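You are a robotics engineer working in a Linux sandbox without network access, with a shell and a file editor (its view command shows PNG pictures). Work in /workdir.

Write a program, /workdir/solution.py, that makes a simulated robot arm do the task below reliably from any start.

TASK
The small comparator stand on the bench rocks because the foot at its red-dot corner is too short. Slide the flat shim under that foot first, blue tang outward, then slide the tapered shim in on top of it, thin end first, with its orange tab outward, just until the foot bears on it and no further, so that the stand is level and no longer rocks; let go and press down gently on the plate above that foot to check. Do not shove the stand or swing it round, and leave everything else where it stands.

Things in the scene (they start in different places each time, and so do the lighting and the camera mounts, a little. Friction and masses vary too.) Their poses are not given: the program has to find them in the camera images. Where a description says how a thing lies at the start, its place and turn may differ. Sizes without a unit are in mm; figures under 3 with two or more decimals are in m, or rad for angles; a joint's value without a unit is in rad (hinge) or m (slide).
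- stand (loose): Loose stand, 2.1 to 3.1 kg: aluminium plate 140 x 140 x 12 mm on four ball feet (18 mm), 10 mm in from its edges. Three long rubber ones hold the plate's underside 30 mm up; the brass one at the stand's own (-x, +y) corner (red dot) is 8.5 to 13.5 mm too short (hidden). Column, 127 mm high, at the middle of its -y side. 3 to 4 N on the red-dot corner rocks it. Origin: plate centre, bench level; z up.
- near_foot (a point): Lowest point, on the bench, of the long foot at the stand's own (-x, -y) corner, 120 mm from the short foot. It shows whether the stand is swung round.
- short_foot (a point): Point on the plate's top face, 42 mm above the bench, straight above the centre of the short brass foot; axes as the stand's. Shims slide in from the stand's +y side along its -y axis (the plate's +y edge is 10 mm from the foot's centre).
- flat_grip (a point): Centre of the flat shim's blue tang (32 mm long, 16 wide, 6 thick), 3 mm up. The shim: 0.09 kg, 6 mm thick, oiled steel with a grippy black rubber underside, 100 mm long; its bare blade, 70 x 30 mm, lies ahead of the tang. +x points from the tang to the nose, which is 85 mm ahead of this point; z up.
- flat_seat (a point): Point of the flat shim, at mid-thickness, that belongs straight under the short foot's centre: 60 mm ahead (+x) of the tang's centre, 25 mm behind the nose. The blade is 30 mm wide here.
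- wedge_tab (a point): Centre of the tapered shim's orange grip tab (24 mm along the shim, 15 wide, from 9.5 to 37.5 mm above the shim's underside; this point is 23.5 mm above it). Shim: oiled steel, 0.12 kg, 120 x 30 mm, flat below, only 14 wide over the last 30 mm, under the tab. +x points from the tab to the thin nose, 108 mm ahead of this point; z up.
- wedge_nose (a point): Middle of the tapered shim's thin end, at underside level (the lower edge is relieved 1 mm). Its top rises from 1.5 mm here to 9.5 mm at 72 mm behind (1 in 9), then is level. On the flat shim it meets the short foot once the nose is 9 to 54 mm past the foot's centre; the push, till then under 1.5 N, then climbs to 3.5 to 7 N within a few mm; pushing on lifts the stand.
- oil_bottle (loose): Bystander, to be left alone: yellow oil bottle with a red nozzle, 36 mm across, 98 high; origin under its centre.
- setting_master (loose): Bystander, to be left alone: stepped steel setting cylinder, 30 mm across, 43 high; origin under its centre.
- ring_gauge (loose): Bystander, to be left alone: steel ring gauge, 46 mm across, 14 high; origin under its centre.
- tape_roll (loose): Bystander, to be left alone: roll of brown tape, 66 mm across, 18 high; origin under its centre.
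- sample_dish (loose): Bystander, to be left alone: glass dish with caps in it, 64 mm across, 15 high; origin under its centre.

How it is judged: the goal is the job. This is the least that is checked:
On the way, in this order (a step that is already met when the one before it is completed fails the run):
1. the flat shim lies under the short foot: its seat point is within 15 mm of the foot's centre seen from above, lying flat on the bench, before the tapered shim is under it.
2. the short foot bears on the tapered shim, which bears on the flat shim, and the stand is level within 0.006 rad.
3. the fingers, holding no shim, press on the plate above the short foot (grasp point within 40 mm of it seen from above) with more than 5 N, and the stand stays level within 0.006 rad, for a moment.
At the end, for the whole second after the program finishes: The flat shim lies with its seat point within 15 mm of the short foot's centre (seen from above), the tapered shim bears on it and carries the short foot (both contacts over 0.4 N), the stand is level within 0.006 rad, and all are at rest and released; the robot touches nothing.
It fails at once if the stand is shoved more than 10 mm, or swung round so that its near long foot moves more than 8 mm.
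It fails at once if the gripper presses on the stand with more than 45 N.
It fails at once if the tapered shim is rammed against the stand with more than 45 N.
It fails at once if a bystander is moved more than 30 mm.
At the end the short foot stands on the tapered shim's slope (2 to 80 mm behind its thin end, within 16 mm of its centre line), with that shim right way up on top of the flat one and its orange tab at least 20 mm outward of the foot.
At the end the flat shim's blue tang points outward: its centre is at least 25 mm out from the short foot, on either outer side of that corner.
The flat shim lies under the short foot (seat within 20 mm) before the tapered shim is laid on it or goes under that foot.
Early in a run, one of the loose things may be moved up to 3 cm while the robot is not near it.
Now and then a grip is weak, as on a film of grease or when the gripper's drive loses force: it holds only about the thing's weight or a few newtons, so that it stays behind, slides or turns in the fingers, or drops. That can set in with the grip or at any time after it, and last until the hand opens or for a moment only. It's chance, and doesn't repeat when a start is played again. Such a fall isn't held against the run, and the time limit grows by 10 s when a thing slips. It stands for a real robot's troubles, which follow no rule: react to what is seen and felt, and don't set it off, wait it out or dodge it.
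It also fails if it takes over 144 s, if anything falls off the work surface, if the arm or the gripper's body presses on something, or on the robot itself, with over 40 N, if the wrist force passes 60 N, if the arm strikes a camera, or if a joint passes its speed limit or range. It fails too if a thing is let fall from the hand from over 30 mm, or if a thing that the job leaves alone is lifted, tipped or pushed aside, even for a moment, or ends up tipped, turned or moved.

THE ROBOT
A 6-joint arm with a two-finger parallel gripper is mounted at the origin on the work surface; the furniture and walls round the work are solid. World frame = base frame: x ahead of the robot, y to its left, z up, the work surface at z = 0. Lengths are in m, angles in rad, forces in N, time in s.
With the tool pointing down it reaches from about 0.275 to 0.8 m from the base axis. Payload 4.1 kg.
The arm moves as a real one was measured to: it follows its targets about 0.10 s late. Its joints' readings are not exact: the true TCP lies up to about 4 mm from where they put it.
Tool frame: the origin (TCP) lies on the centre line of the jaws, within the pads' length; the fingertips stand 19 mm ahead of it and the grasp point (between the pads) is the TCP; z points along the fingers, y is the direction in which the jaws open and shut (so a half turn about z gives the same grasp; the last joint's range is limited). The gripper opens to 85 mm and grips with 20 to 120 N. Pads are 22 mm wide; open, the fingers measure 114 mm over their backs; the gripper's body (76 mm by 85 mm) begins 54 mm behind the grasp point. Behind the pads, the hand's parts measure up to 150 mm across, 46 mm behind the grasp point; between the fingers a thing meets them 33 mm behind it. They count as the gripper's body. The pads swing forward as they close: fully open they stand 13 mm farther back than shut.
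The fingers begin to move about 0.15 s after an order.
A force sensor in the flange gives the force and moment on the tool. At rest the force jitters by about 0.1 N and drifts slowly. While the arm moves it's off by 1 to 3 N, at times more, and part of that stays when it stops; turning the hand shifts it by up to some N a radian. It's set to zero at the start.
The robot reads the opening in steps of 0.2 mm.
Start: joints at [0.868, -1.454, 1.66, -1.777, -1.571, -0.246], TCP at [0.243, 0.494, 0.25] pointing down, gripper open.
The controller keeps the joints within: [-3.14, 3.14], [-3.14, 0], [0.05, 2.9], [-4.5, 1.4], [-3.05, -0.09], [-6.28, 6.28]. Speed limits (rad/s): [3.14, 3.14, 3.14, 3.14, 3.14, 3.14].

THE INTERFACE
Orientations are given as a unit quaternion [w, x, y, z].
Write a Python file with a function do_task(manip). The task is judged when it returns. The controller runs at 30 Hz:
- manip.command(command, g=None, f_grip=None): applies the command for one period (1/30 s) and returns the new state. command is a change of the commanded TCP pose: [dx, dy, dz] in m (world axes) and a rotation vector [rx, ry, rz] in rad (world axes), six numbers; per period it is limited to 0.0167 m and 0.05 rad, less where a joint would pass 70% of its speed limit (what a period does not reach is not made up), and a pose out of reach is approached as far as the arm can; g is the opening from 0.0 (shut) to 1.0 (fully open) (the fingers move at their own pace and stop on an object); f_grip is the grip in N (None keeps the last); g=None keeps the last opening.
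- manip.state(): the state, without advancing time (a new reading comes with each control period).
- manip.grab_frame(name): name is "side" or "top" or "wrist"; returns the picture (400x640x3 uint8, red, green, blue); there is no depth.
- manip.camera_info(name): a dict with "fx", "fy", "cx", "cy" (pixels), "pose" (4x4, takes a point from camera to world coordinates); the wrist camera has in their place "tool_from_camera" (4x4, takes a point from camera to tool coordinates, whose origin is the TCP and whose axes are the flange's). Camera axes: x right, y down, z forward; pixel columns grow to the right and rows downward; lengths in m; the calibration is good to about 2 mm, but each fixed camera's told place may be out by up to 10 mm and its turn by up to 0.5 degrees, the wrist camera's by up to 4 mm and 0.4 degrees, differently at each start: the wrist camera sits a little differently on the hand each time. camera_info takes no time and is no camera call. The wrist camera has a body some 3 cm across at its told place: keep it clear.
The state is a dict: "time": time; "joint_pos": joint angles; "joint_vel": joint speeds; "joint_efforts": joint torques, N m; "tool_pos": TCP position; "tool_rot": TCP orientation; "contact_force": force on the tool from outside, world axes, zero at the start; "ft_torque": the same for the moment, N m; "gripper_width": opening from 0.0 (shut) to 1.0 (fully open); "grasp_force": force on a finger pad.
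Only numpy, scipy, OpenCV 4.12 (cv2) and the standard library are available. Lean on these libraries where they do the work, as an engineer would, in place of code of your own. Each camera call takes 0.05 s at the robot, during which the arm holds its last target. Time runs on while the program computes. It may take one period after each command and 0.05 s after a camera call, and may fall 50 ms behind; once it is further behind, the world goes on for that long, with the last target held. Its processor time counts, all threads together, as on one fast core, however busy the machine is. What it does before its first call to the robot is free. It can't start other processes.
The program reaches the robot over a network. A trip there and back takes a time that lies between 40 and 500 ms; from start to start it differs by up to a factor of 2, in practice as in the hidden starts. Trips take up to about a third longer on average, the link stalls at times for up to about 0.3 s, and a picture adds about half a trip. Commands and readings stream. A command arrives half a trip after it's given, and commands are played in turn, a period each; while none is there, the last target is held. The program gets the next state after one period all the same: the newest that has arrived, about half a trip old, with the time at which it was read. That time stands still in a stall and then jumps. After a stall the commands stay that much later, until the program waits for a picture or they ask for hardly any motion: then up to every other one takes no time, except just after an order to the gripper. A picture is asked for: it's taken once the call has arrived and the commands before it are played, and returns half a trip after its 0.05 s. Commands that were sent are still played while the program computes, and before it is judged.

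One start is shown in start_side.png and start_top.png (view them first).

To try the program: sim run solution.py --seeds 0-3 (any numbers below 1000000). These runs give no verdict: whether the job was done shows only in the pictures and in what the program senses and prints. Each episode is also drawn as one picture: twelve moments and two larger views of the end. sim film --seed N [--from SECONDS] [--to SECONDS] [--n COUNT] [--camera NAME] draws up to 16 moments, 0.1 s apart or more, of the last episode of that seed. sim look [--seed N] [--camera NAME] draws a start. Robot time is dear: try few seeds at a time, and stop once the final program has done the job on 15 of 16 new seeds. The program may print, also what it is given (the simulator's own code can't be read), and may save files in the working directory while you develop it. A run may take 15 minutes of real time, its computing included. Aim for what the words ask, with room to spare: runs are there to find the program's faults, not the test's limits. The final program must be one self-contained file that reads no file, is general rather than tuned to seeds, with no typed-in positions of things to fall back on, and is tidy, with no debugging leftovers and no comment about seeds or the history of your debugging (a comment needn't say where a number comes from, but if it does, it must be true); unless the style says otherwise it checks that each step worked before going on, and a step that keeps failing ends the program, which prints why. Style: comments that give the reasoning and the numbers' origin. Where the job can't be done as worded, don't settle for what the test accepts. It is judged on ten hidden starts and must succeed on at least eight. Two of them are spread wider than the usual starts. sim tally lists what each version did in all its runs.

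View /workdir/start_side.png

View /workdir/start_top.png

```bash
cd /workdir; ls -la; sim --help; sim run --help; sim look --help; sim film --help; nproc; python3 -c "import cv2,scipy,numpy;print(cv2.__version__,scipy.__version__,numpy.__version__)"; pip list 2>/dev/null
```

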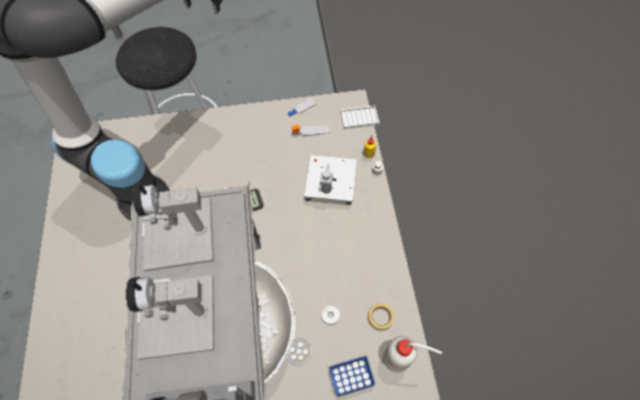

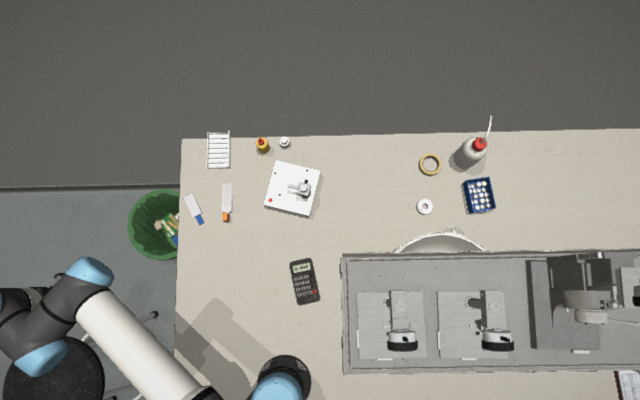

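```text
total 704
drwxr-xr-x  3 agent agent   4096 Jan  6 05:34 .
drwxr-xr-x 23 root  root    4096 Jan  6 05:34 ..
drwxr-xr-x  2 agent agent   4096 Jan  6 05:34 pics
-rw-r--r--  1 agent agent 313917 Jan  1  1970 start_side.png
-rw-r--r--  1 agent agent 391543 Jan  1  1970 start_top.png
usage: sim [-h] {run,look,film,tally} ...

positional arguments:
  {run,look,film,tally}

options:
  -h, --help            show this help message and exit
usage: sim run [-h] [--seeds SEEDS] [--film] program

positional arguments:
  program

options:
  -h, --help     show this help message and exit
  --seeds SEEDS
  --film
usage: sim look [-h] [--seed SEED] [--camera CAMERA]

options:
  -h, --help       show this help message and exit
  --seed SEED
  --camera CAMERA
usage: sim film [-h] [--seed SEED] [--from START] [--to STOP] [--n N]
                [--camera CAMERA]

options:
  -h, --help       show this help message and exit
  --seed SEED
  --from START
  --to STOP
  --n N
  --camera CAMERA
4
4.12.0 1.16.1 2.3.5
```

```bash
cd /workdir; for s in 0 1 2 3 4 5; do sim look --seed $s --camera top; done; sim look --seed 0 --camera wrist; sim look --seed 0; ls -la pics; sim tally
```

```text
picture: /workdir/pics/look_1.png
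picture: /workdir/pics/look_2.png
picture: /workdir/pics/look_3.png
picture: /workdir/pics/look_4.png
picture: /workdir/pics/look_5.png
picture: /workdir/pics/look_6.png
picture: /workdir/pics/look_7.png
picture: /workdir/pics/look_8.png
total 3012
drwxr-xr-x 2 agent agent   4096 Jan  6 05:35 .
drwxr-xr-x 3 agent agent   4096 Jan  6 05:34 ..
-rw-r--r-- 1 agent agent 385460 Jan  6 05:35 look_1.png
-rw-r--r-- 1 agent agent 387494 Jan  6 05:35 look_2.png
-rw-r--r-- 1 agent agent 393814 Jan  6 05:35 look_3.png
-rw-r--r-- 1 agent agent 387684 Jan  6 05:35 look_4.png
-rw-r--r-- 1 agent agent 392115 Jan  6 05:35 look_5.png
-rw-r--r-- 1 agent agent 394780 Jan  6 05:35 look_6.png
-rw-r--r-- 1 agent agent 405090 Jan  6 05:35 look_7.png
-rw-r--r-- 1 agent agent 311363 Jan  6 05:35 look_8.png
no runs yet
```

```bash
cd /workdir; for s in 6 7 8 9 10 11; do sim look --seed $s --camera top; done; python3 -c "
import cv2,numpy as np
ims=[cv2.resize(cv2.imread(f'pics/look_{i}.png')[100:300,150:400],None,fx=2,fy=2,interpolation=cv2.INTER_CUBIC) for i in [1,2,3,4,5,6,9,10,11,12,13,14]]
cv2.imwrite('m.png',np.vstack([np.hstack(ims[i:i+4]) for i in (0,4,8)]))"
```

View /workdir/m.png

View /workdir/pics/look_7.png

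```text
picture: /workdir/pics/look_9.png
picture: /workdir/pics/look_10.png
picture: /workdir/pics/look_11.png
picture: /workdir/pics/look_12.png
picture: /workdir/pics/look_13.png
picture: /workdir/pics/look_14.png
```

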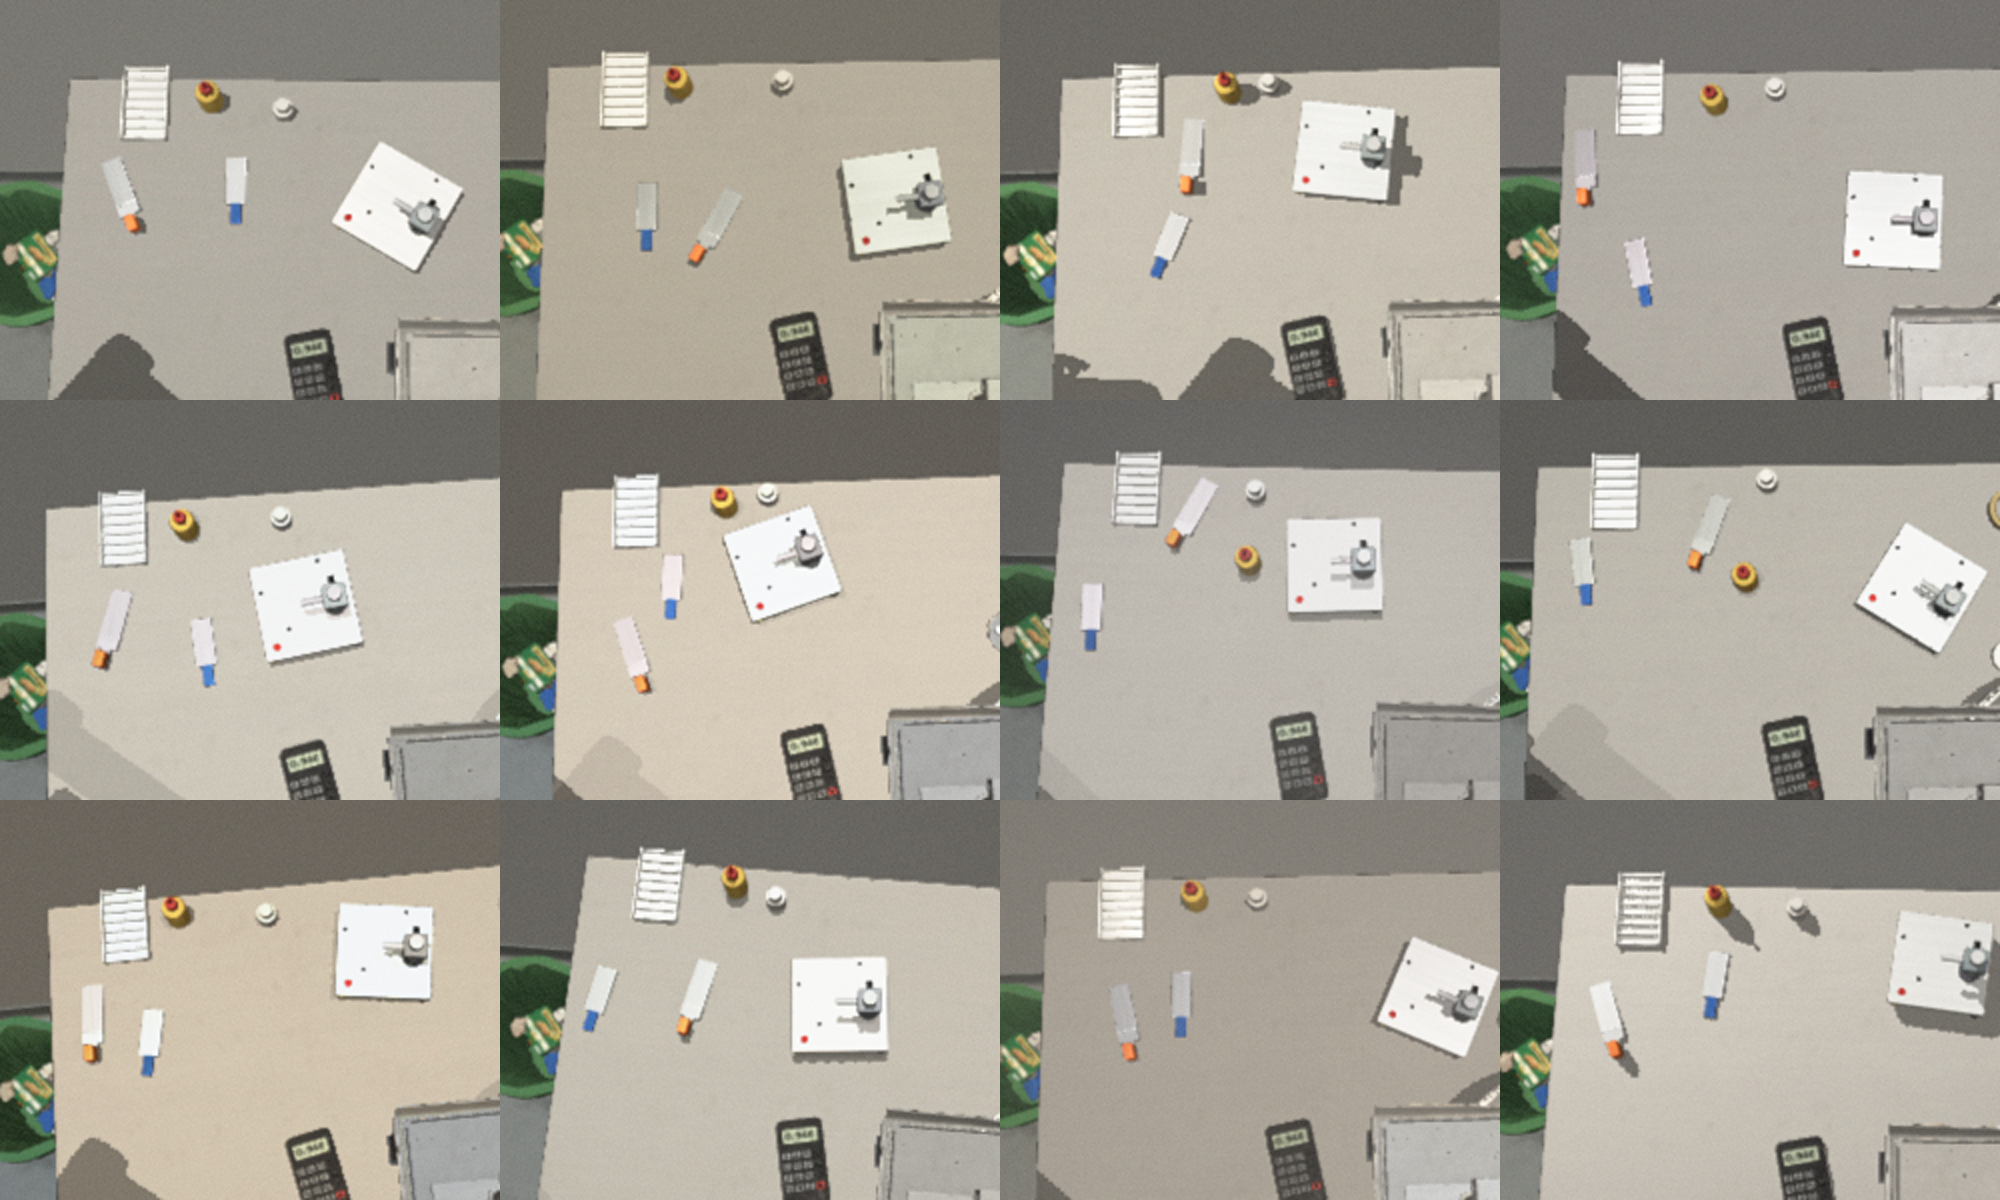

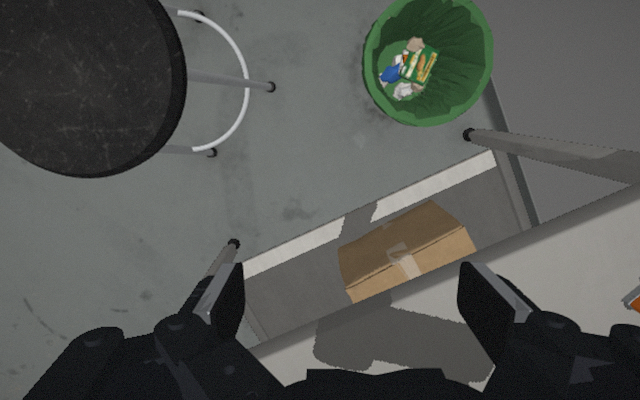

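```bash
cd /workdir; mkdir -p d; cat > probe.py <<'E'
import numpy as np, cv2, pickle, time
from scipy.spatial.transform import Rotation as Rot
np.set_printoptions(precision=4,suppress=True)
def R(q): return Rot.from_quat([q[1],q[2],q[3],q[0]]).as_matrix()
def do_task(m):
    s=m.state(); print(s)
    info={n:m.camera_info(n) for n in('top','side','wrist')}; print(info)
    print(R(s['tool_rot']))
    fr=[]
    def grab(n):
        t=m.state()['time']; im=m.grab_frame(n); s=m.state(); fr.append((n,im,s)); print(n,t,s['time'],s['tool_pos'],s['joint_pos'],s['contact_force'])
    grab('top');grab('side')
    P=np.array(s['tool_pos']);Q=R(s['tool_rot'])
    log=[]
    def go(p,Rt,T):
        nonlocal P,Q
        n=int(T*30); dp=np.array(p)-P; dr=Rot.from_matrix(Rt@Q.T).as_rotvec()
        u=np.linspace(0,1,n+1); u=u*u*(3-2*u)
        for d in np.diff(u): log.append(m.command(np.r_[dp*d,dr*d]))
        for i in range(20): log.append(m.command(np.zeros(6)))
        P=np.array(p);Q=Rt
    def down(yaw):
        c,s=np.cos(yaw),np.sin(yaw)
        return np.array([[c,s,0],[s,-c,0],[0,0,-1]])
    y0=np.arctan2(Q[1,0],Q[0,0]); print('yaw0',y0)
    go([0.45,0.2,0.2],Q,2); grab('wrist'); grab('top')
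    pickle.dump((info,fr,log),open('d/probe.pkl','wb'))
E
sim run probe.py --seeds 0
```

```text
seed 0: ran (7.06 s)
  peaks (forces smoothed over 0.04 s; joint_speed as a share of its limit): {'wrist_N': 0.7, 'joint_speed': 0.18}
  printed:
    {'time': 0.0, 'joint_pos': array([ 0.8679, -1.4535,  1.66  , -1.7773, -1.5708, -0.2462]), 'joint_vel': array([ 0.0021, -0.0012, -0.0037, -0.0017, -0.0033, -0.0001]), 'joint_efforts': array([  0.0064, -27.9494, -22.6514,  -2.5202,  -0.0031,   0.0031]), 'tool_pos': array([0.2426, 0.4936, 0.2503]), 'tool_rot': array([ 0.    ,  0.8488,  0.5287, -0.    ]), 'contact_force': array([0., 0., 0.]), 'ft_torque': array([-0.    , -0.0006,  0.0004]), 'grasp_force': 0.0, 'gripper_width': 1.0004215456674472}
    {'top': {'fx': 460.6644379076275, 'fy': 460.6644379076275, 'cx': 320.7661560471303, 'cy': 196.24816707355075, 'pose': array([[-0.0003, -0.9807,  0.1953,  0.2847],
           [-1.    , -0.0001, -0.0021, -0.096 ],
           [ 0.0021, -0.1953, -0.9807,  1.348 ],
           [ 0.    ,  0.    ,  0.    ,  1.    ]])}, 'side': {'fx': 469.2209645953515, 'fy': 469.2209645953515, 'cx': 324.8822833599751, 'cy': 200.8038985906931, 'pose': array([[ 0.989 , -0.138 ,  0.0542,  0.4447],
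           [-0.1474, -0.8758,  0.4596, -0.7252],
           [-0.0159, -0.4626, -0.8864,  1.2155],
           [ 0.    ,  0.    ,  0.    ,  1.    ]])}, 'wrist': {'fx': 355.3312479487891, 'fy': 355.3312479487891, 'cx': 322.10190475490884, 'cy': 201.10190444782228, 'tool_from_camera': array([[ 0.0002, -0.9649, -0.2627,  0.0666],
           [ 1.    ,  0.0003, -0.0001, -0.0104],
           [ 0.0002, -0.2627,  0.9649, -0.1238],
           [ 0.    ,  0.    ,  0.    ,  1.    ]])}}
    [[ 0.441   0.8975 -0.    ]
     [ 0.8975 -0.441  -0.    ]
     [-0.     -0.     -1.    ]]
    top 0.0 0.525 [0.2426 0.4936 0.2503] [ 0.8679 -1.4535  1.66   -1.7772 -1.5708 -0.2461] [-0.0297 -0.0293 -0.1956]
    side 0.525 1.3167 [0.2426 0.4936 0.2503] [ 0.8679 -1.4535  1.6601 -1.7773 -1.5708 -0.2461] [ 0.0283 -0.0498 -0.167 ]
    yaw0 1.1140440001289476
    wrist 3.9667 4.7417 [0.45 0.2  0.2 ] [ 0.1427 -1.5583  1.9059 -1.9184 -1.5708 -0.9713] [-0.78    0.6452 -0.0095]
    top 4.7417 5.5083 [0.45 0.2  0.2 ] [ 0.1427 -1.5583  1.9059 -1.9185 -1.5708 -0.9714] [-0.6455  0.64    0.0778]
seed 0 drawn, picture: /workdir/pics/film_1_0.png
1 run
```

```bash
cd /workdir; python3 -c "
import pickle,cv2,numpy as np
np.set_printoptions(precision=4,suppress=True,linewidth=200)
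info,fr,log=pickle.load(open('d/probe.pkl','rb'))
cv2.imwrite('m.png',cv2.resize(np.vstack([fr[2][1],fr[3][1]])[:,:,::-1],None,fx=1.6,fy=1.6))
for s in log[::2]: print(round(s['time'],3),s['tool_pos'],s['contact_force'],s['ft_torque'])
"
```

View /workdir/m.png

View /workdir/pics/film_1_0.png

```text
1.325 [0.2426 0.4936 0.2503] [ 0.0449 -0.0935 -0.0944] [-0.0026  0.001   0.0024]
1.408 [0.2425 0.4936 0.2503] [0.41   0.1021 0.0695] [-0.0005  0.0019  0.003 ]
1.467 [0.2426 0.4936 0.2503] [-0.0156  0.1539  0.1331] [ 0.0019 -0.0011 -0.0027]
1.542 [0.2425 0.4936 0.2503] [ 0.2404 -0.0739 -0.0753] [ 0.0008 -0.0004  0.0058]
1.583 [0.2426 0.4936 0.2503] [0.2765 0.1686 0.0972] [ 0.0007 -0.002  -0.0013]
1.658 [0.2426 0.4936 0.2503] [0.1856 0.0173 0.1353] [ 0.0003 -0.0071  0.0063]
1.742 [0.2426 0.4936 0.2503] [-0.0361  0.0383  0.2888] [-0.0036 -0.013  -0.0023]
1.783 [0.2426 0.4936 0.2503] [-0.4395 -0.0142 -0.186 ] [ 0.0036 -0.0016 -0.0077]
1.875 [0.2427 0.4935 0.2503] [-0.2689  0.3214  0.0768] [ 0.026   0.0182 -0.0046]
1.95 [0.2433 0.4926 0.2501] [ 0.4084  0.9529 -0.159 ] [ 0.076   0.0444 -0.0046]
2.0 [0.2445 0.4908 0.2498] [-0.486   0.758  -0.1811] [0.0819 0.0441 0.0006]
2.075 [0.2475 0.4866 0.2491] [-0.8065  0.7419 -0.4778] [0.0609 0.0756 0.0039]
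2.15 [0.252  0.4804 0.248 ] [-1.1745  1.627  -0.7124] [ 0.0853  0.0577 -0.0028]
2.2 [0.2557 0.4751 0.2471] [-1.7858  0.785   0.0841] [0.0743 0.0582 0.0009]
2.267 [0.2614 0.467  0.2457] [-0.8493  0.7158  0.5988] [0.0021 0.0374 0.0014]
2.342 [0.2679 0.4579 0.2442] [-0.2471  1.7009 -0.4011] [ 0.0831  0.0652 -0.0014]
2.417 [0.2757 0.4469 0.2423] [-0.4167  1.0084 -0.1311] [ 0.0746  0.0545 -0.0007]
2.475 [0.2827 0.437  0.2406] [-1.1494  0.9433 -0.4485] [0.047  0.0355 0.0028]
2.55 [0.2924 0.4233 0.2383] [-0.5096  0.5582 -0.2003] [ 0.0527  0.0211 -0.0064]
2.608 [0.3005 0.4119 0.2363] [-0.4786  0.1492 -0.518 ] [0.0304 0.0239 0.0009]
2.675 [0.3101 0.3984 0.234 ] [-0.1268  1.1105 -0.5371] [ 0.0413  0.0238 -0.0092]
2.733 [0.3187 0.3862 0.2319] [ 0.3446  1.2427 -1.6714] [0.02   0.0189 0.0002]
2.808 [0.3301 0.37   0.2292] [-0.1302  0.3589 -0.6225] [ 0.006   0.0213 -0.0059]
2.875 [0.3404 0.3555 0.2267] [ 0.1527 -0.1051 -0.3176] [0.03   0.0135 0.0015]
2.95 [0.3521 0.339  0.2238] [0.2366 0.5985 0.7121] [ 0.0099  0.0119 -0.0005]
3.008 [0.361  0.3263 0.2216] [-1.9781 -1.1711  0.1541] [ 0.0032  0.0081 -0.0007]
3.058 [0.3687 0.3155 0.2198] [0.3691 0.4336 0.8436] [ 0.0061 -0.0202 -0.0061]
3.15 [0.3824 0.2961 0.2165] [ 0.1176  0.5031 -0.7887] [ 0.0012 -0.0038  0.001 ]
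3.208 [0.3908 0.2842 0.2144] [-0.6898 -0.5599 -0.2792] [-0.0161 -0.0019  0.0041]
3.267 [0.3989 0.2727 0.2125] [0.1513 0.1659 0.8555] [-0.0087  0.0003 -0.0004]
3.325 [0.4066 0.2618 0.2106] [ 0.8807 -1.025  -0.5652] [-0.0166 -0.0118  0.0026]
3.408 [0.4168 0.2472 0.2081] [-1.38   -0.1932  0.0781] [-0.0114 -0.003   0.0057]
3.475 [0.4243 0.2366 0.2062] [-0.1848  0.4476 -0.5439] [-0.0249 -0.0094  0.0009]
3.542 [0.4309 0.2272 0.2046] [ 0.3047 -0.1614 -1.5924] [-0.0224 -0.0272  0.0035]
3.608 [0.4367 0.2189 0.2032] [-0.3693  0.2249 -1.9789] [-0.0528 -0.0267  0.0027]
3.683 [0.4421 0.2113 0.202 ] [-0.0344  0.1502 -0.011 ] [-0.0281 -0.0286 -0.0057]
3.75 [0.4457 0.2061 0.201 ] [-0.1233  0.2251 -0.9403] [-0.0458 -0.0297 -0.0012]
3.808 [0.448  0.2029 0.2005] [ 0.0996 -0.5147 -0.7056] [-0.069  -0.0333  0.0027]
3.875 [0.4494 0.2009 0.2001] [ 0.0628 -0.1021 -0.1397] [-0.0393 -0.0258  0.0017]
3.942 [0.4499 0.2002 0.2   ] [-0.6301  0.5627 -0.4964] [-0.0017  0.0075  0.0006]
```

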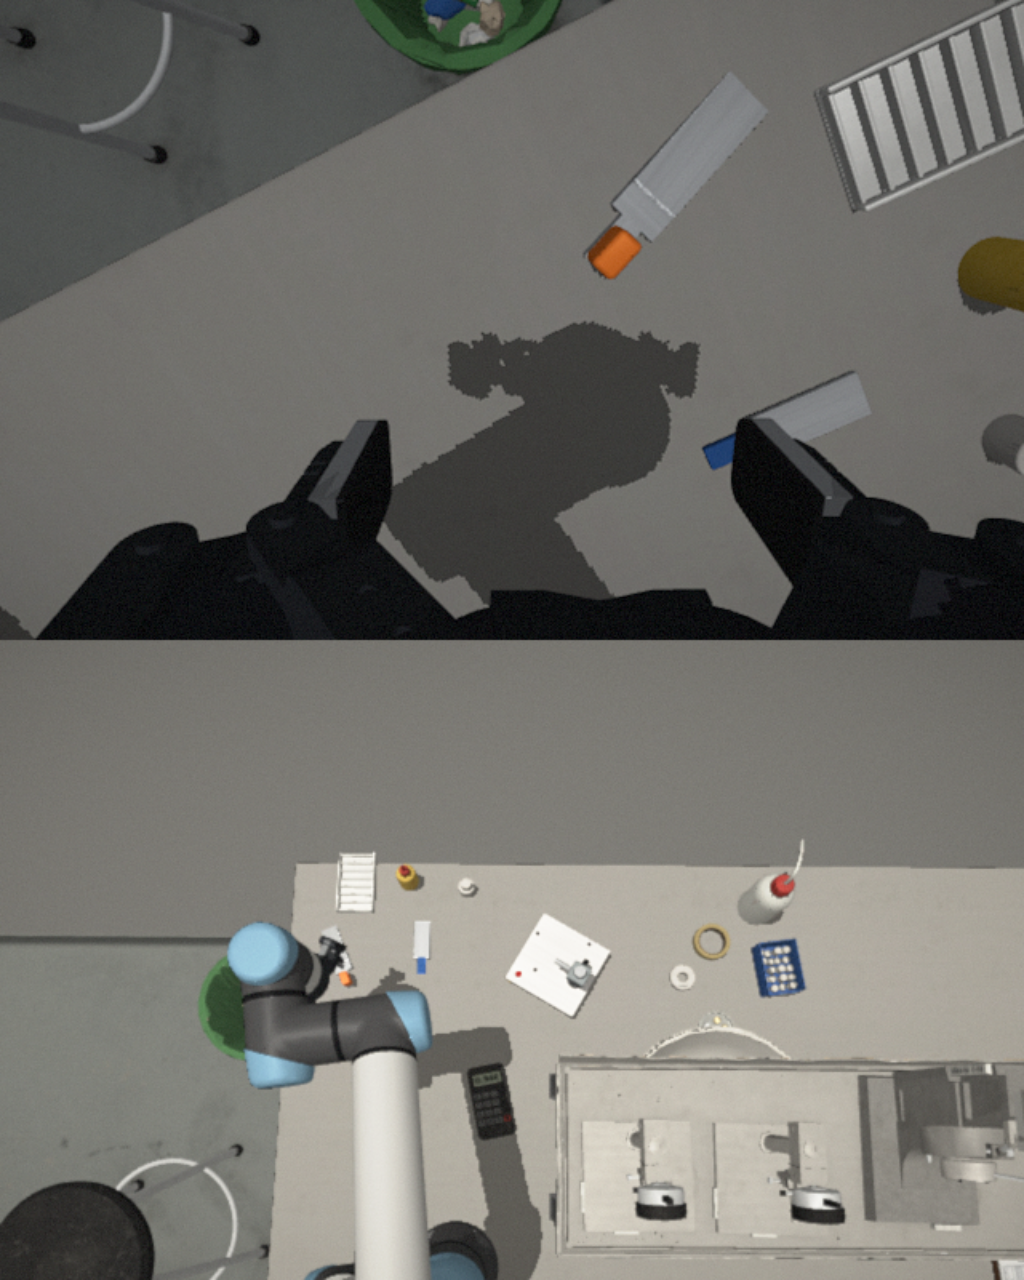

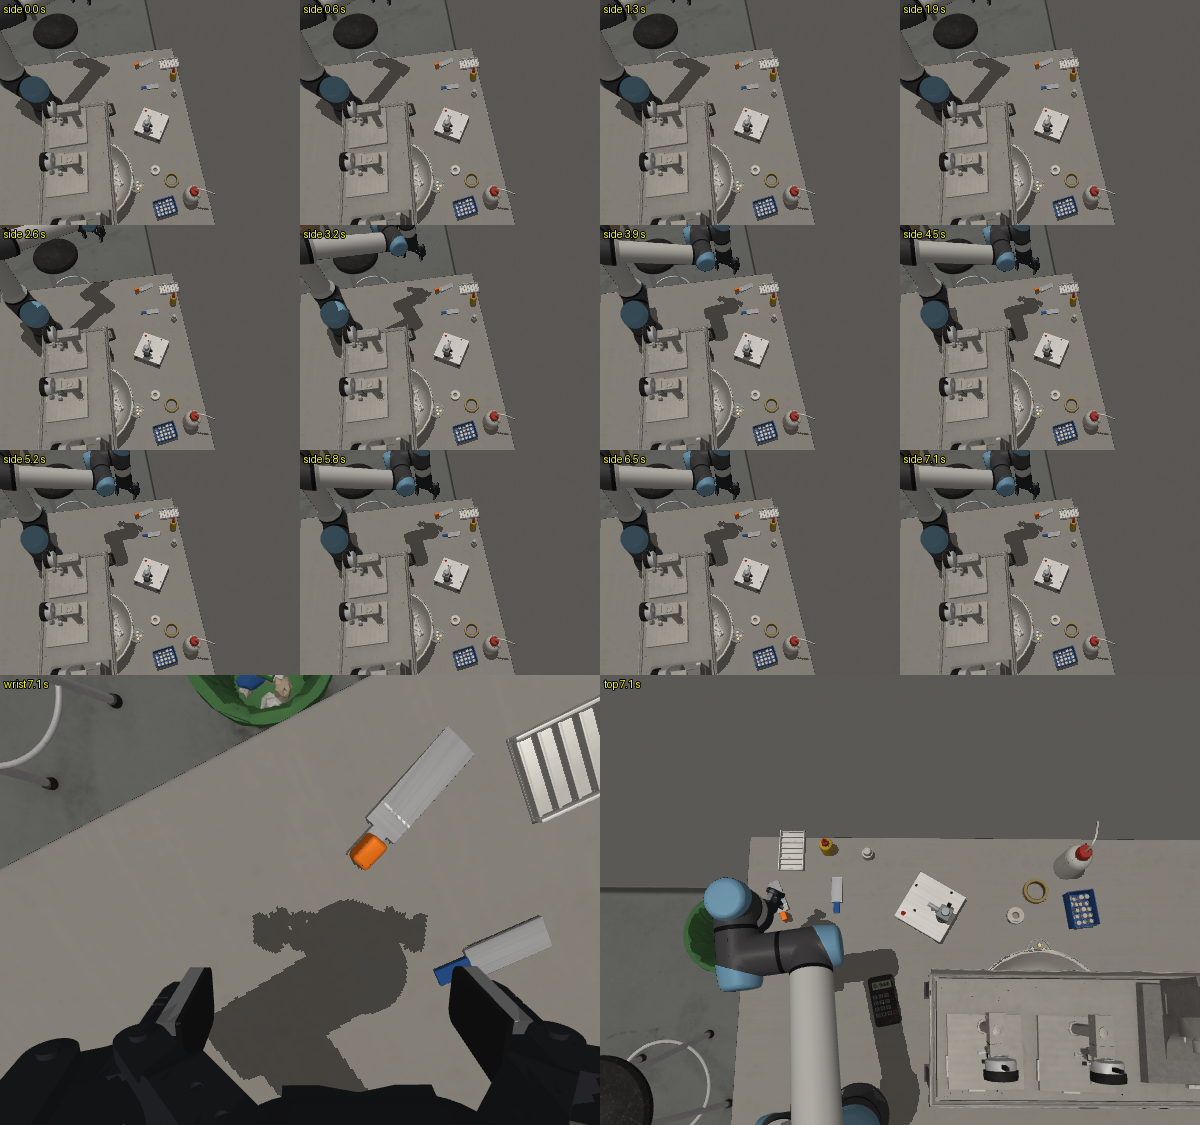

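```bash
cd /workdir; mkdir -p d/top; for s in $(seq 0 59); do f=$(sim look --seed $s --camera top | awk '{print $2}'); mv $f d/top/$s.png; done; python3 -c "
import cv2,numpy as np,pickle
ims=[cv2.putText(cv2.resize(cv2.imread(f'd/top/{i}.png')[115:265,165:415],None,fx=1.3,fy=1.3,interpolation=cv2.INTER_CUBIC),str(i),(5,190),0,.6,(0,0,255),2) for i in range(12,60)]
cv2.imwrite('m.png',np.vstack([np.hstack(ims[i:i+6]) for i in range(0,48,6)]))
info,fr,log=pickle.load(open('d/probe.pkl','rb'))
cv2.imwrite('m2.png',cv2.resize(np.vstack([fr[0][1],fr[1][1]])[:,:,::-1],None,fx=2,fy=2))
"
```

View /workdir/m.png

View /workdir/m2.png

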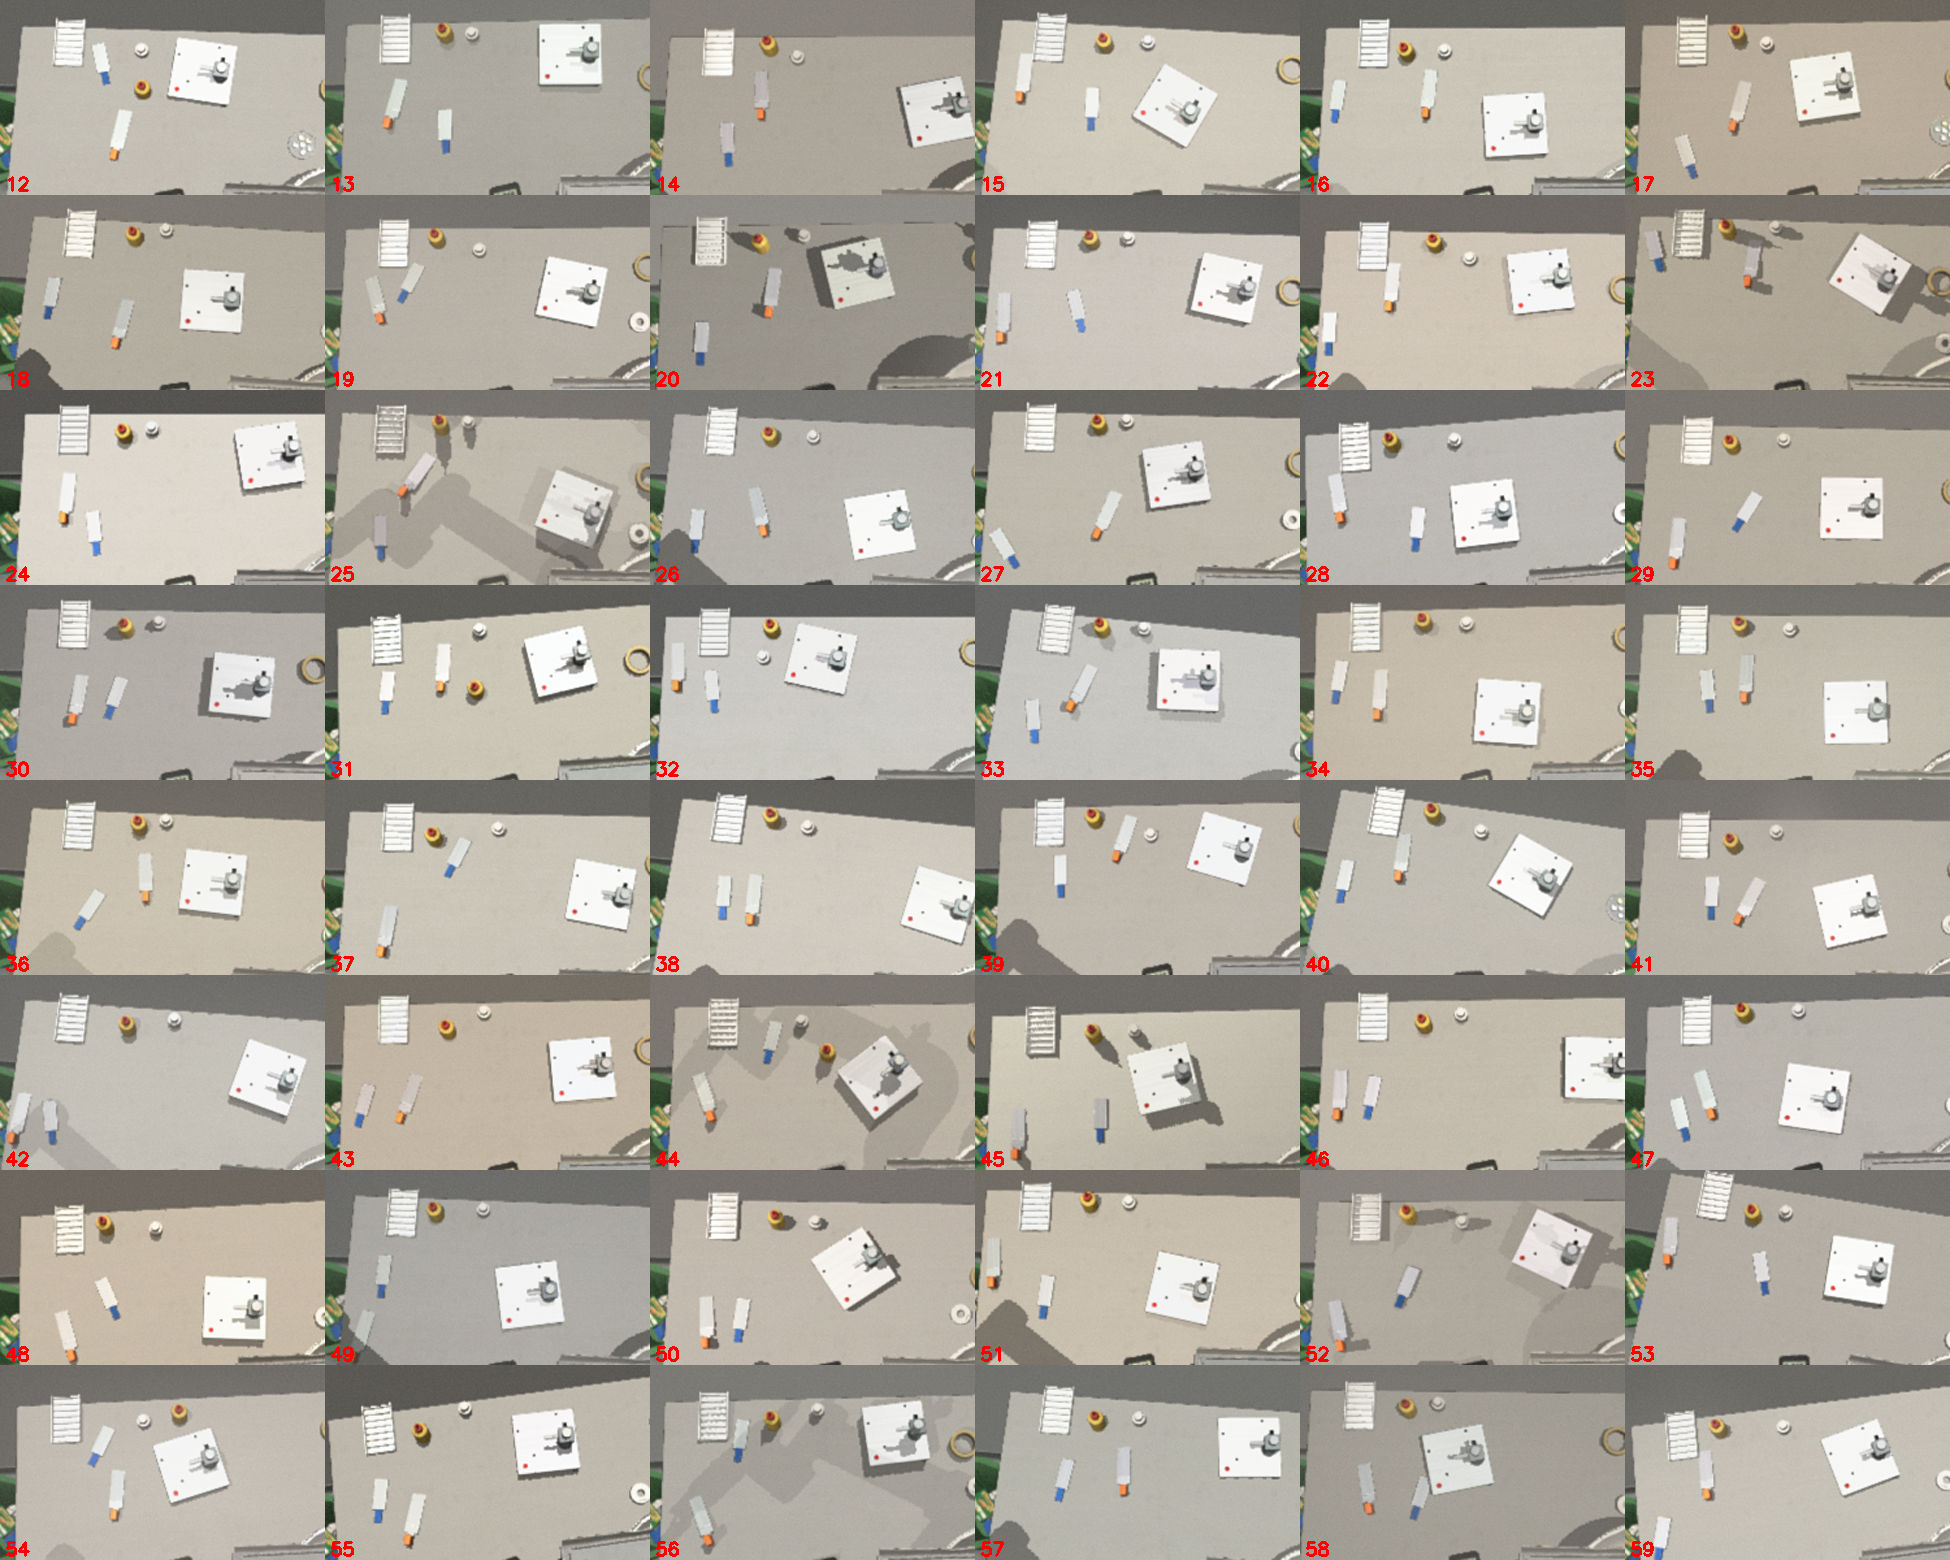

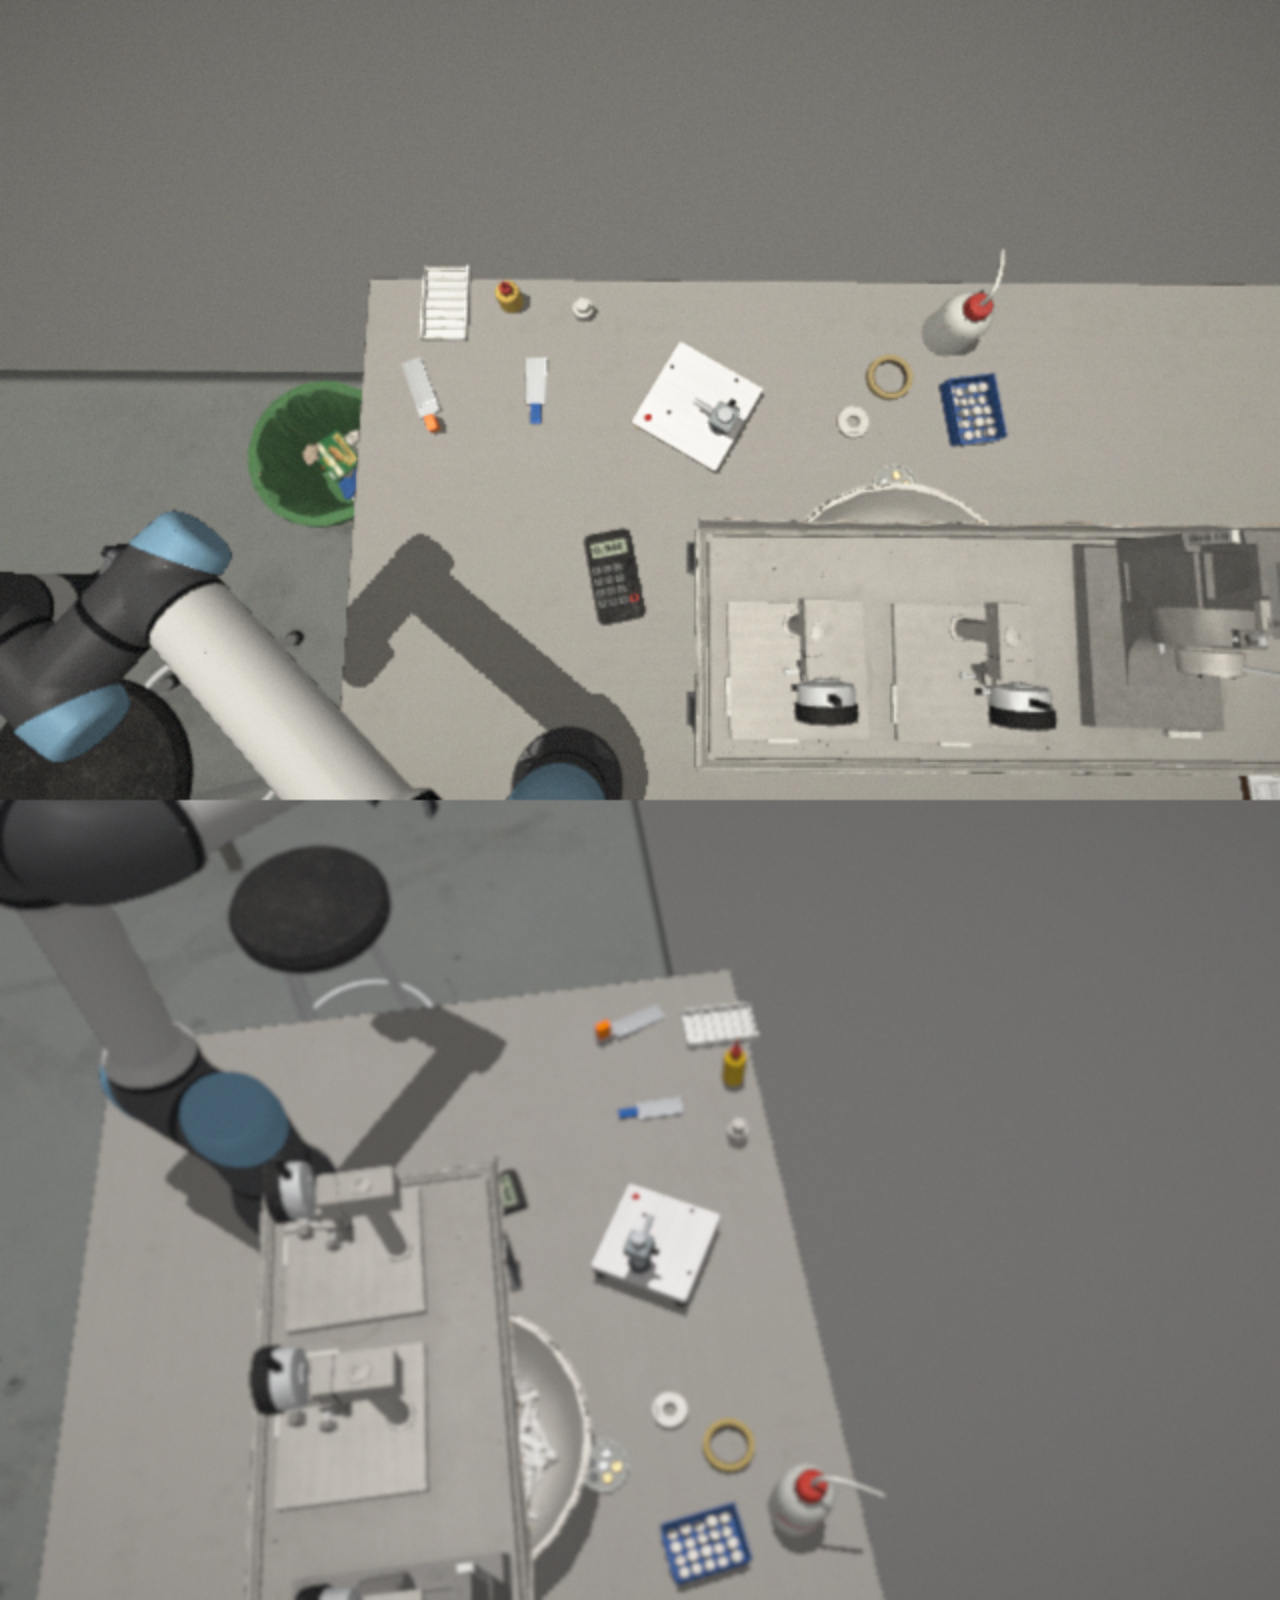

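```bash
cd /workdir; cat > tri.py <<'E'
import pickle,numpy as np,cv2
np.set_printoptions(precision=3,suppress=True)
info,fr,log=pickle.load(open('d/probe.pkl','rb'))
def ray(n,u,v):
    c=info[n];T=c['pose'];d=T[:3,:3]@[(u-c['cx'])/c['fx'],(v-c['cy'])/c['fy'],1];return T[:3,3],d/np.linalg.norm(d)
def tri(a,b):
    A=0;B=0
    for o,d in(ray('top',a[0]/2,a[1]/2),ray('side',b[0]/2,(b[1]-800)/2)):
        M=np.eye(3)-np.outer(d,d);A=A+M;B=B+M@o
    return np.linalg.solve(A,B)
for n,a,b in[('shelf corner',(700,521),(496,1160)),('shelf back',(697,766),(268,1185)),('dot',(648,417),(635,1196)),('nozzle',(505,288),(737,1050)),('benchcorner',(370,280),(730,970)),('micro top',(826,700),(285,1190)),('micro col',(818,632),(362,1184)),('column',(724,414),(641,1238)),('tab',(432,423),(602,1028)),('rack',(423,339),(688,1018)),('rack2',(468,267),(757,1038)),('calc',(586,536),(517,1170)),('master',(583,306),(739,1128))]: print(n,tri(a,b))
ims=[cv2.resize(cv2.imread(f'd/top/{i}.png')[115:315,165:415],None,fx=2.5,fy=2.5,interpolation=cv2.INTER_CUBIC) for i in (12,31,36,44,58,14)]
cv2.imwrite('m.png',np.vstack([np.hstack(ims[:3]),np.hstack(ims[3:])]))
E
python3 tri.py
```

View /workdir/m.png

```text
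shelf corner [ 0.341 -0.166  0.294]
shelf back [ 0.081 -0.159  0.293]
dot [ 0.502 -0.109  0.054]
nozzle [0.684 0.096 0.082]
benchcorner [0.72  0.312 0.009]
micro top [ 0.167 -0.269  0.462]
micro col [ 0.23  -0.266  0.447]
column [ 0.495 -0.21   0.127]
tab [0.494 0.2   0.042]
rack [ 0.633  0.23  -0.001]
rack2 [0.736 0.162 0.017]
calc [ 0.337 -0.021  0.017]
master [ 0.669 -0.014  0.041]
```

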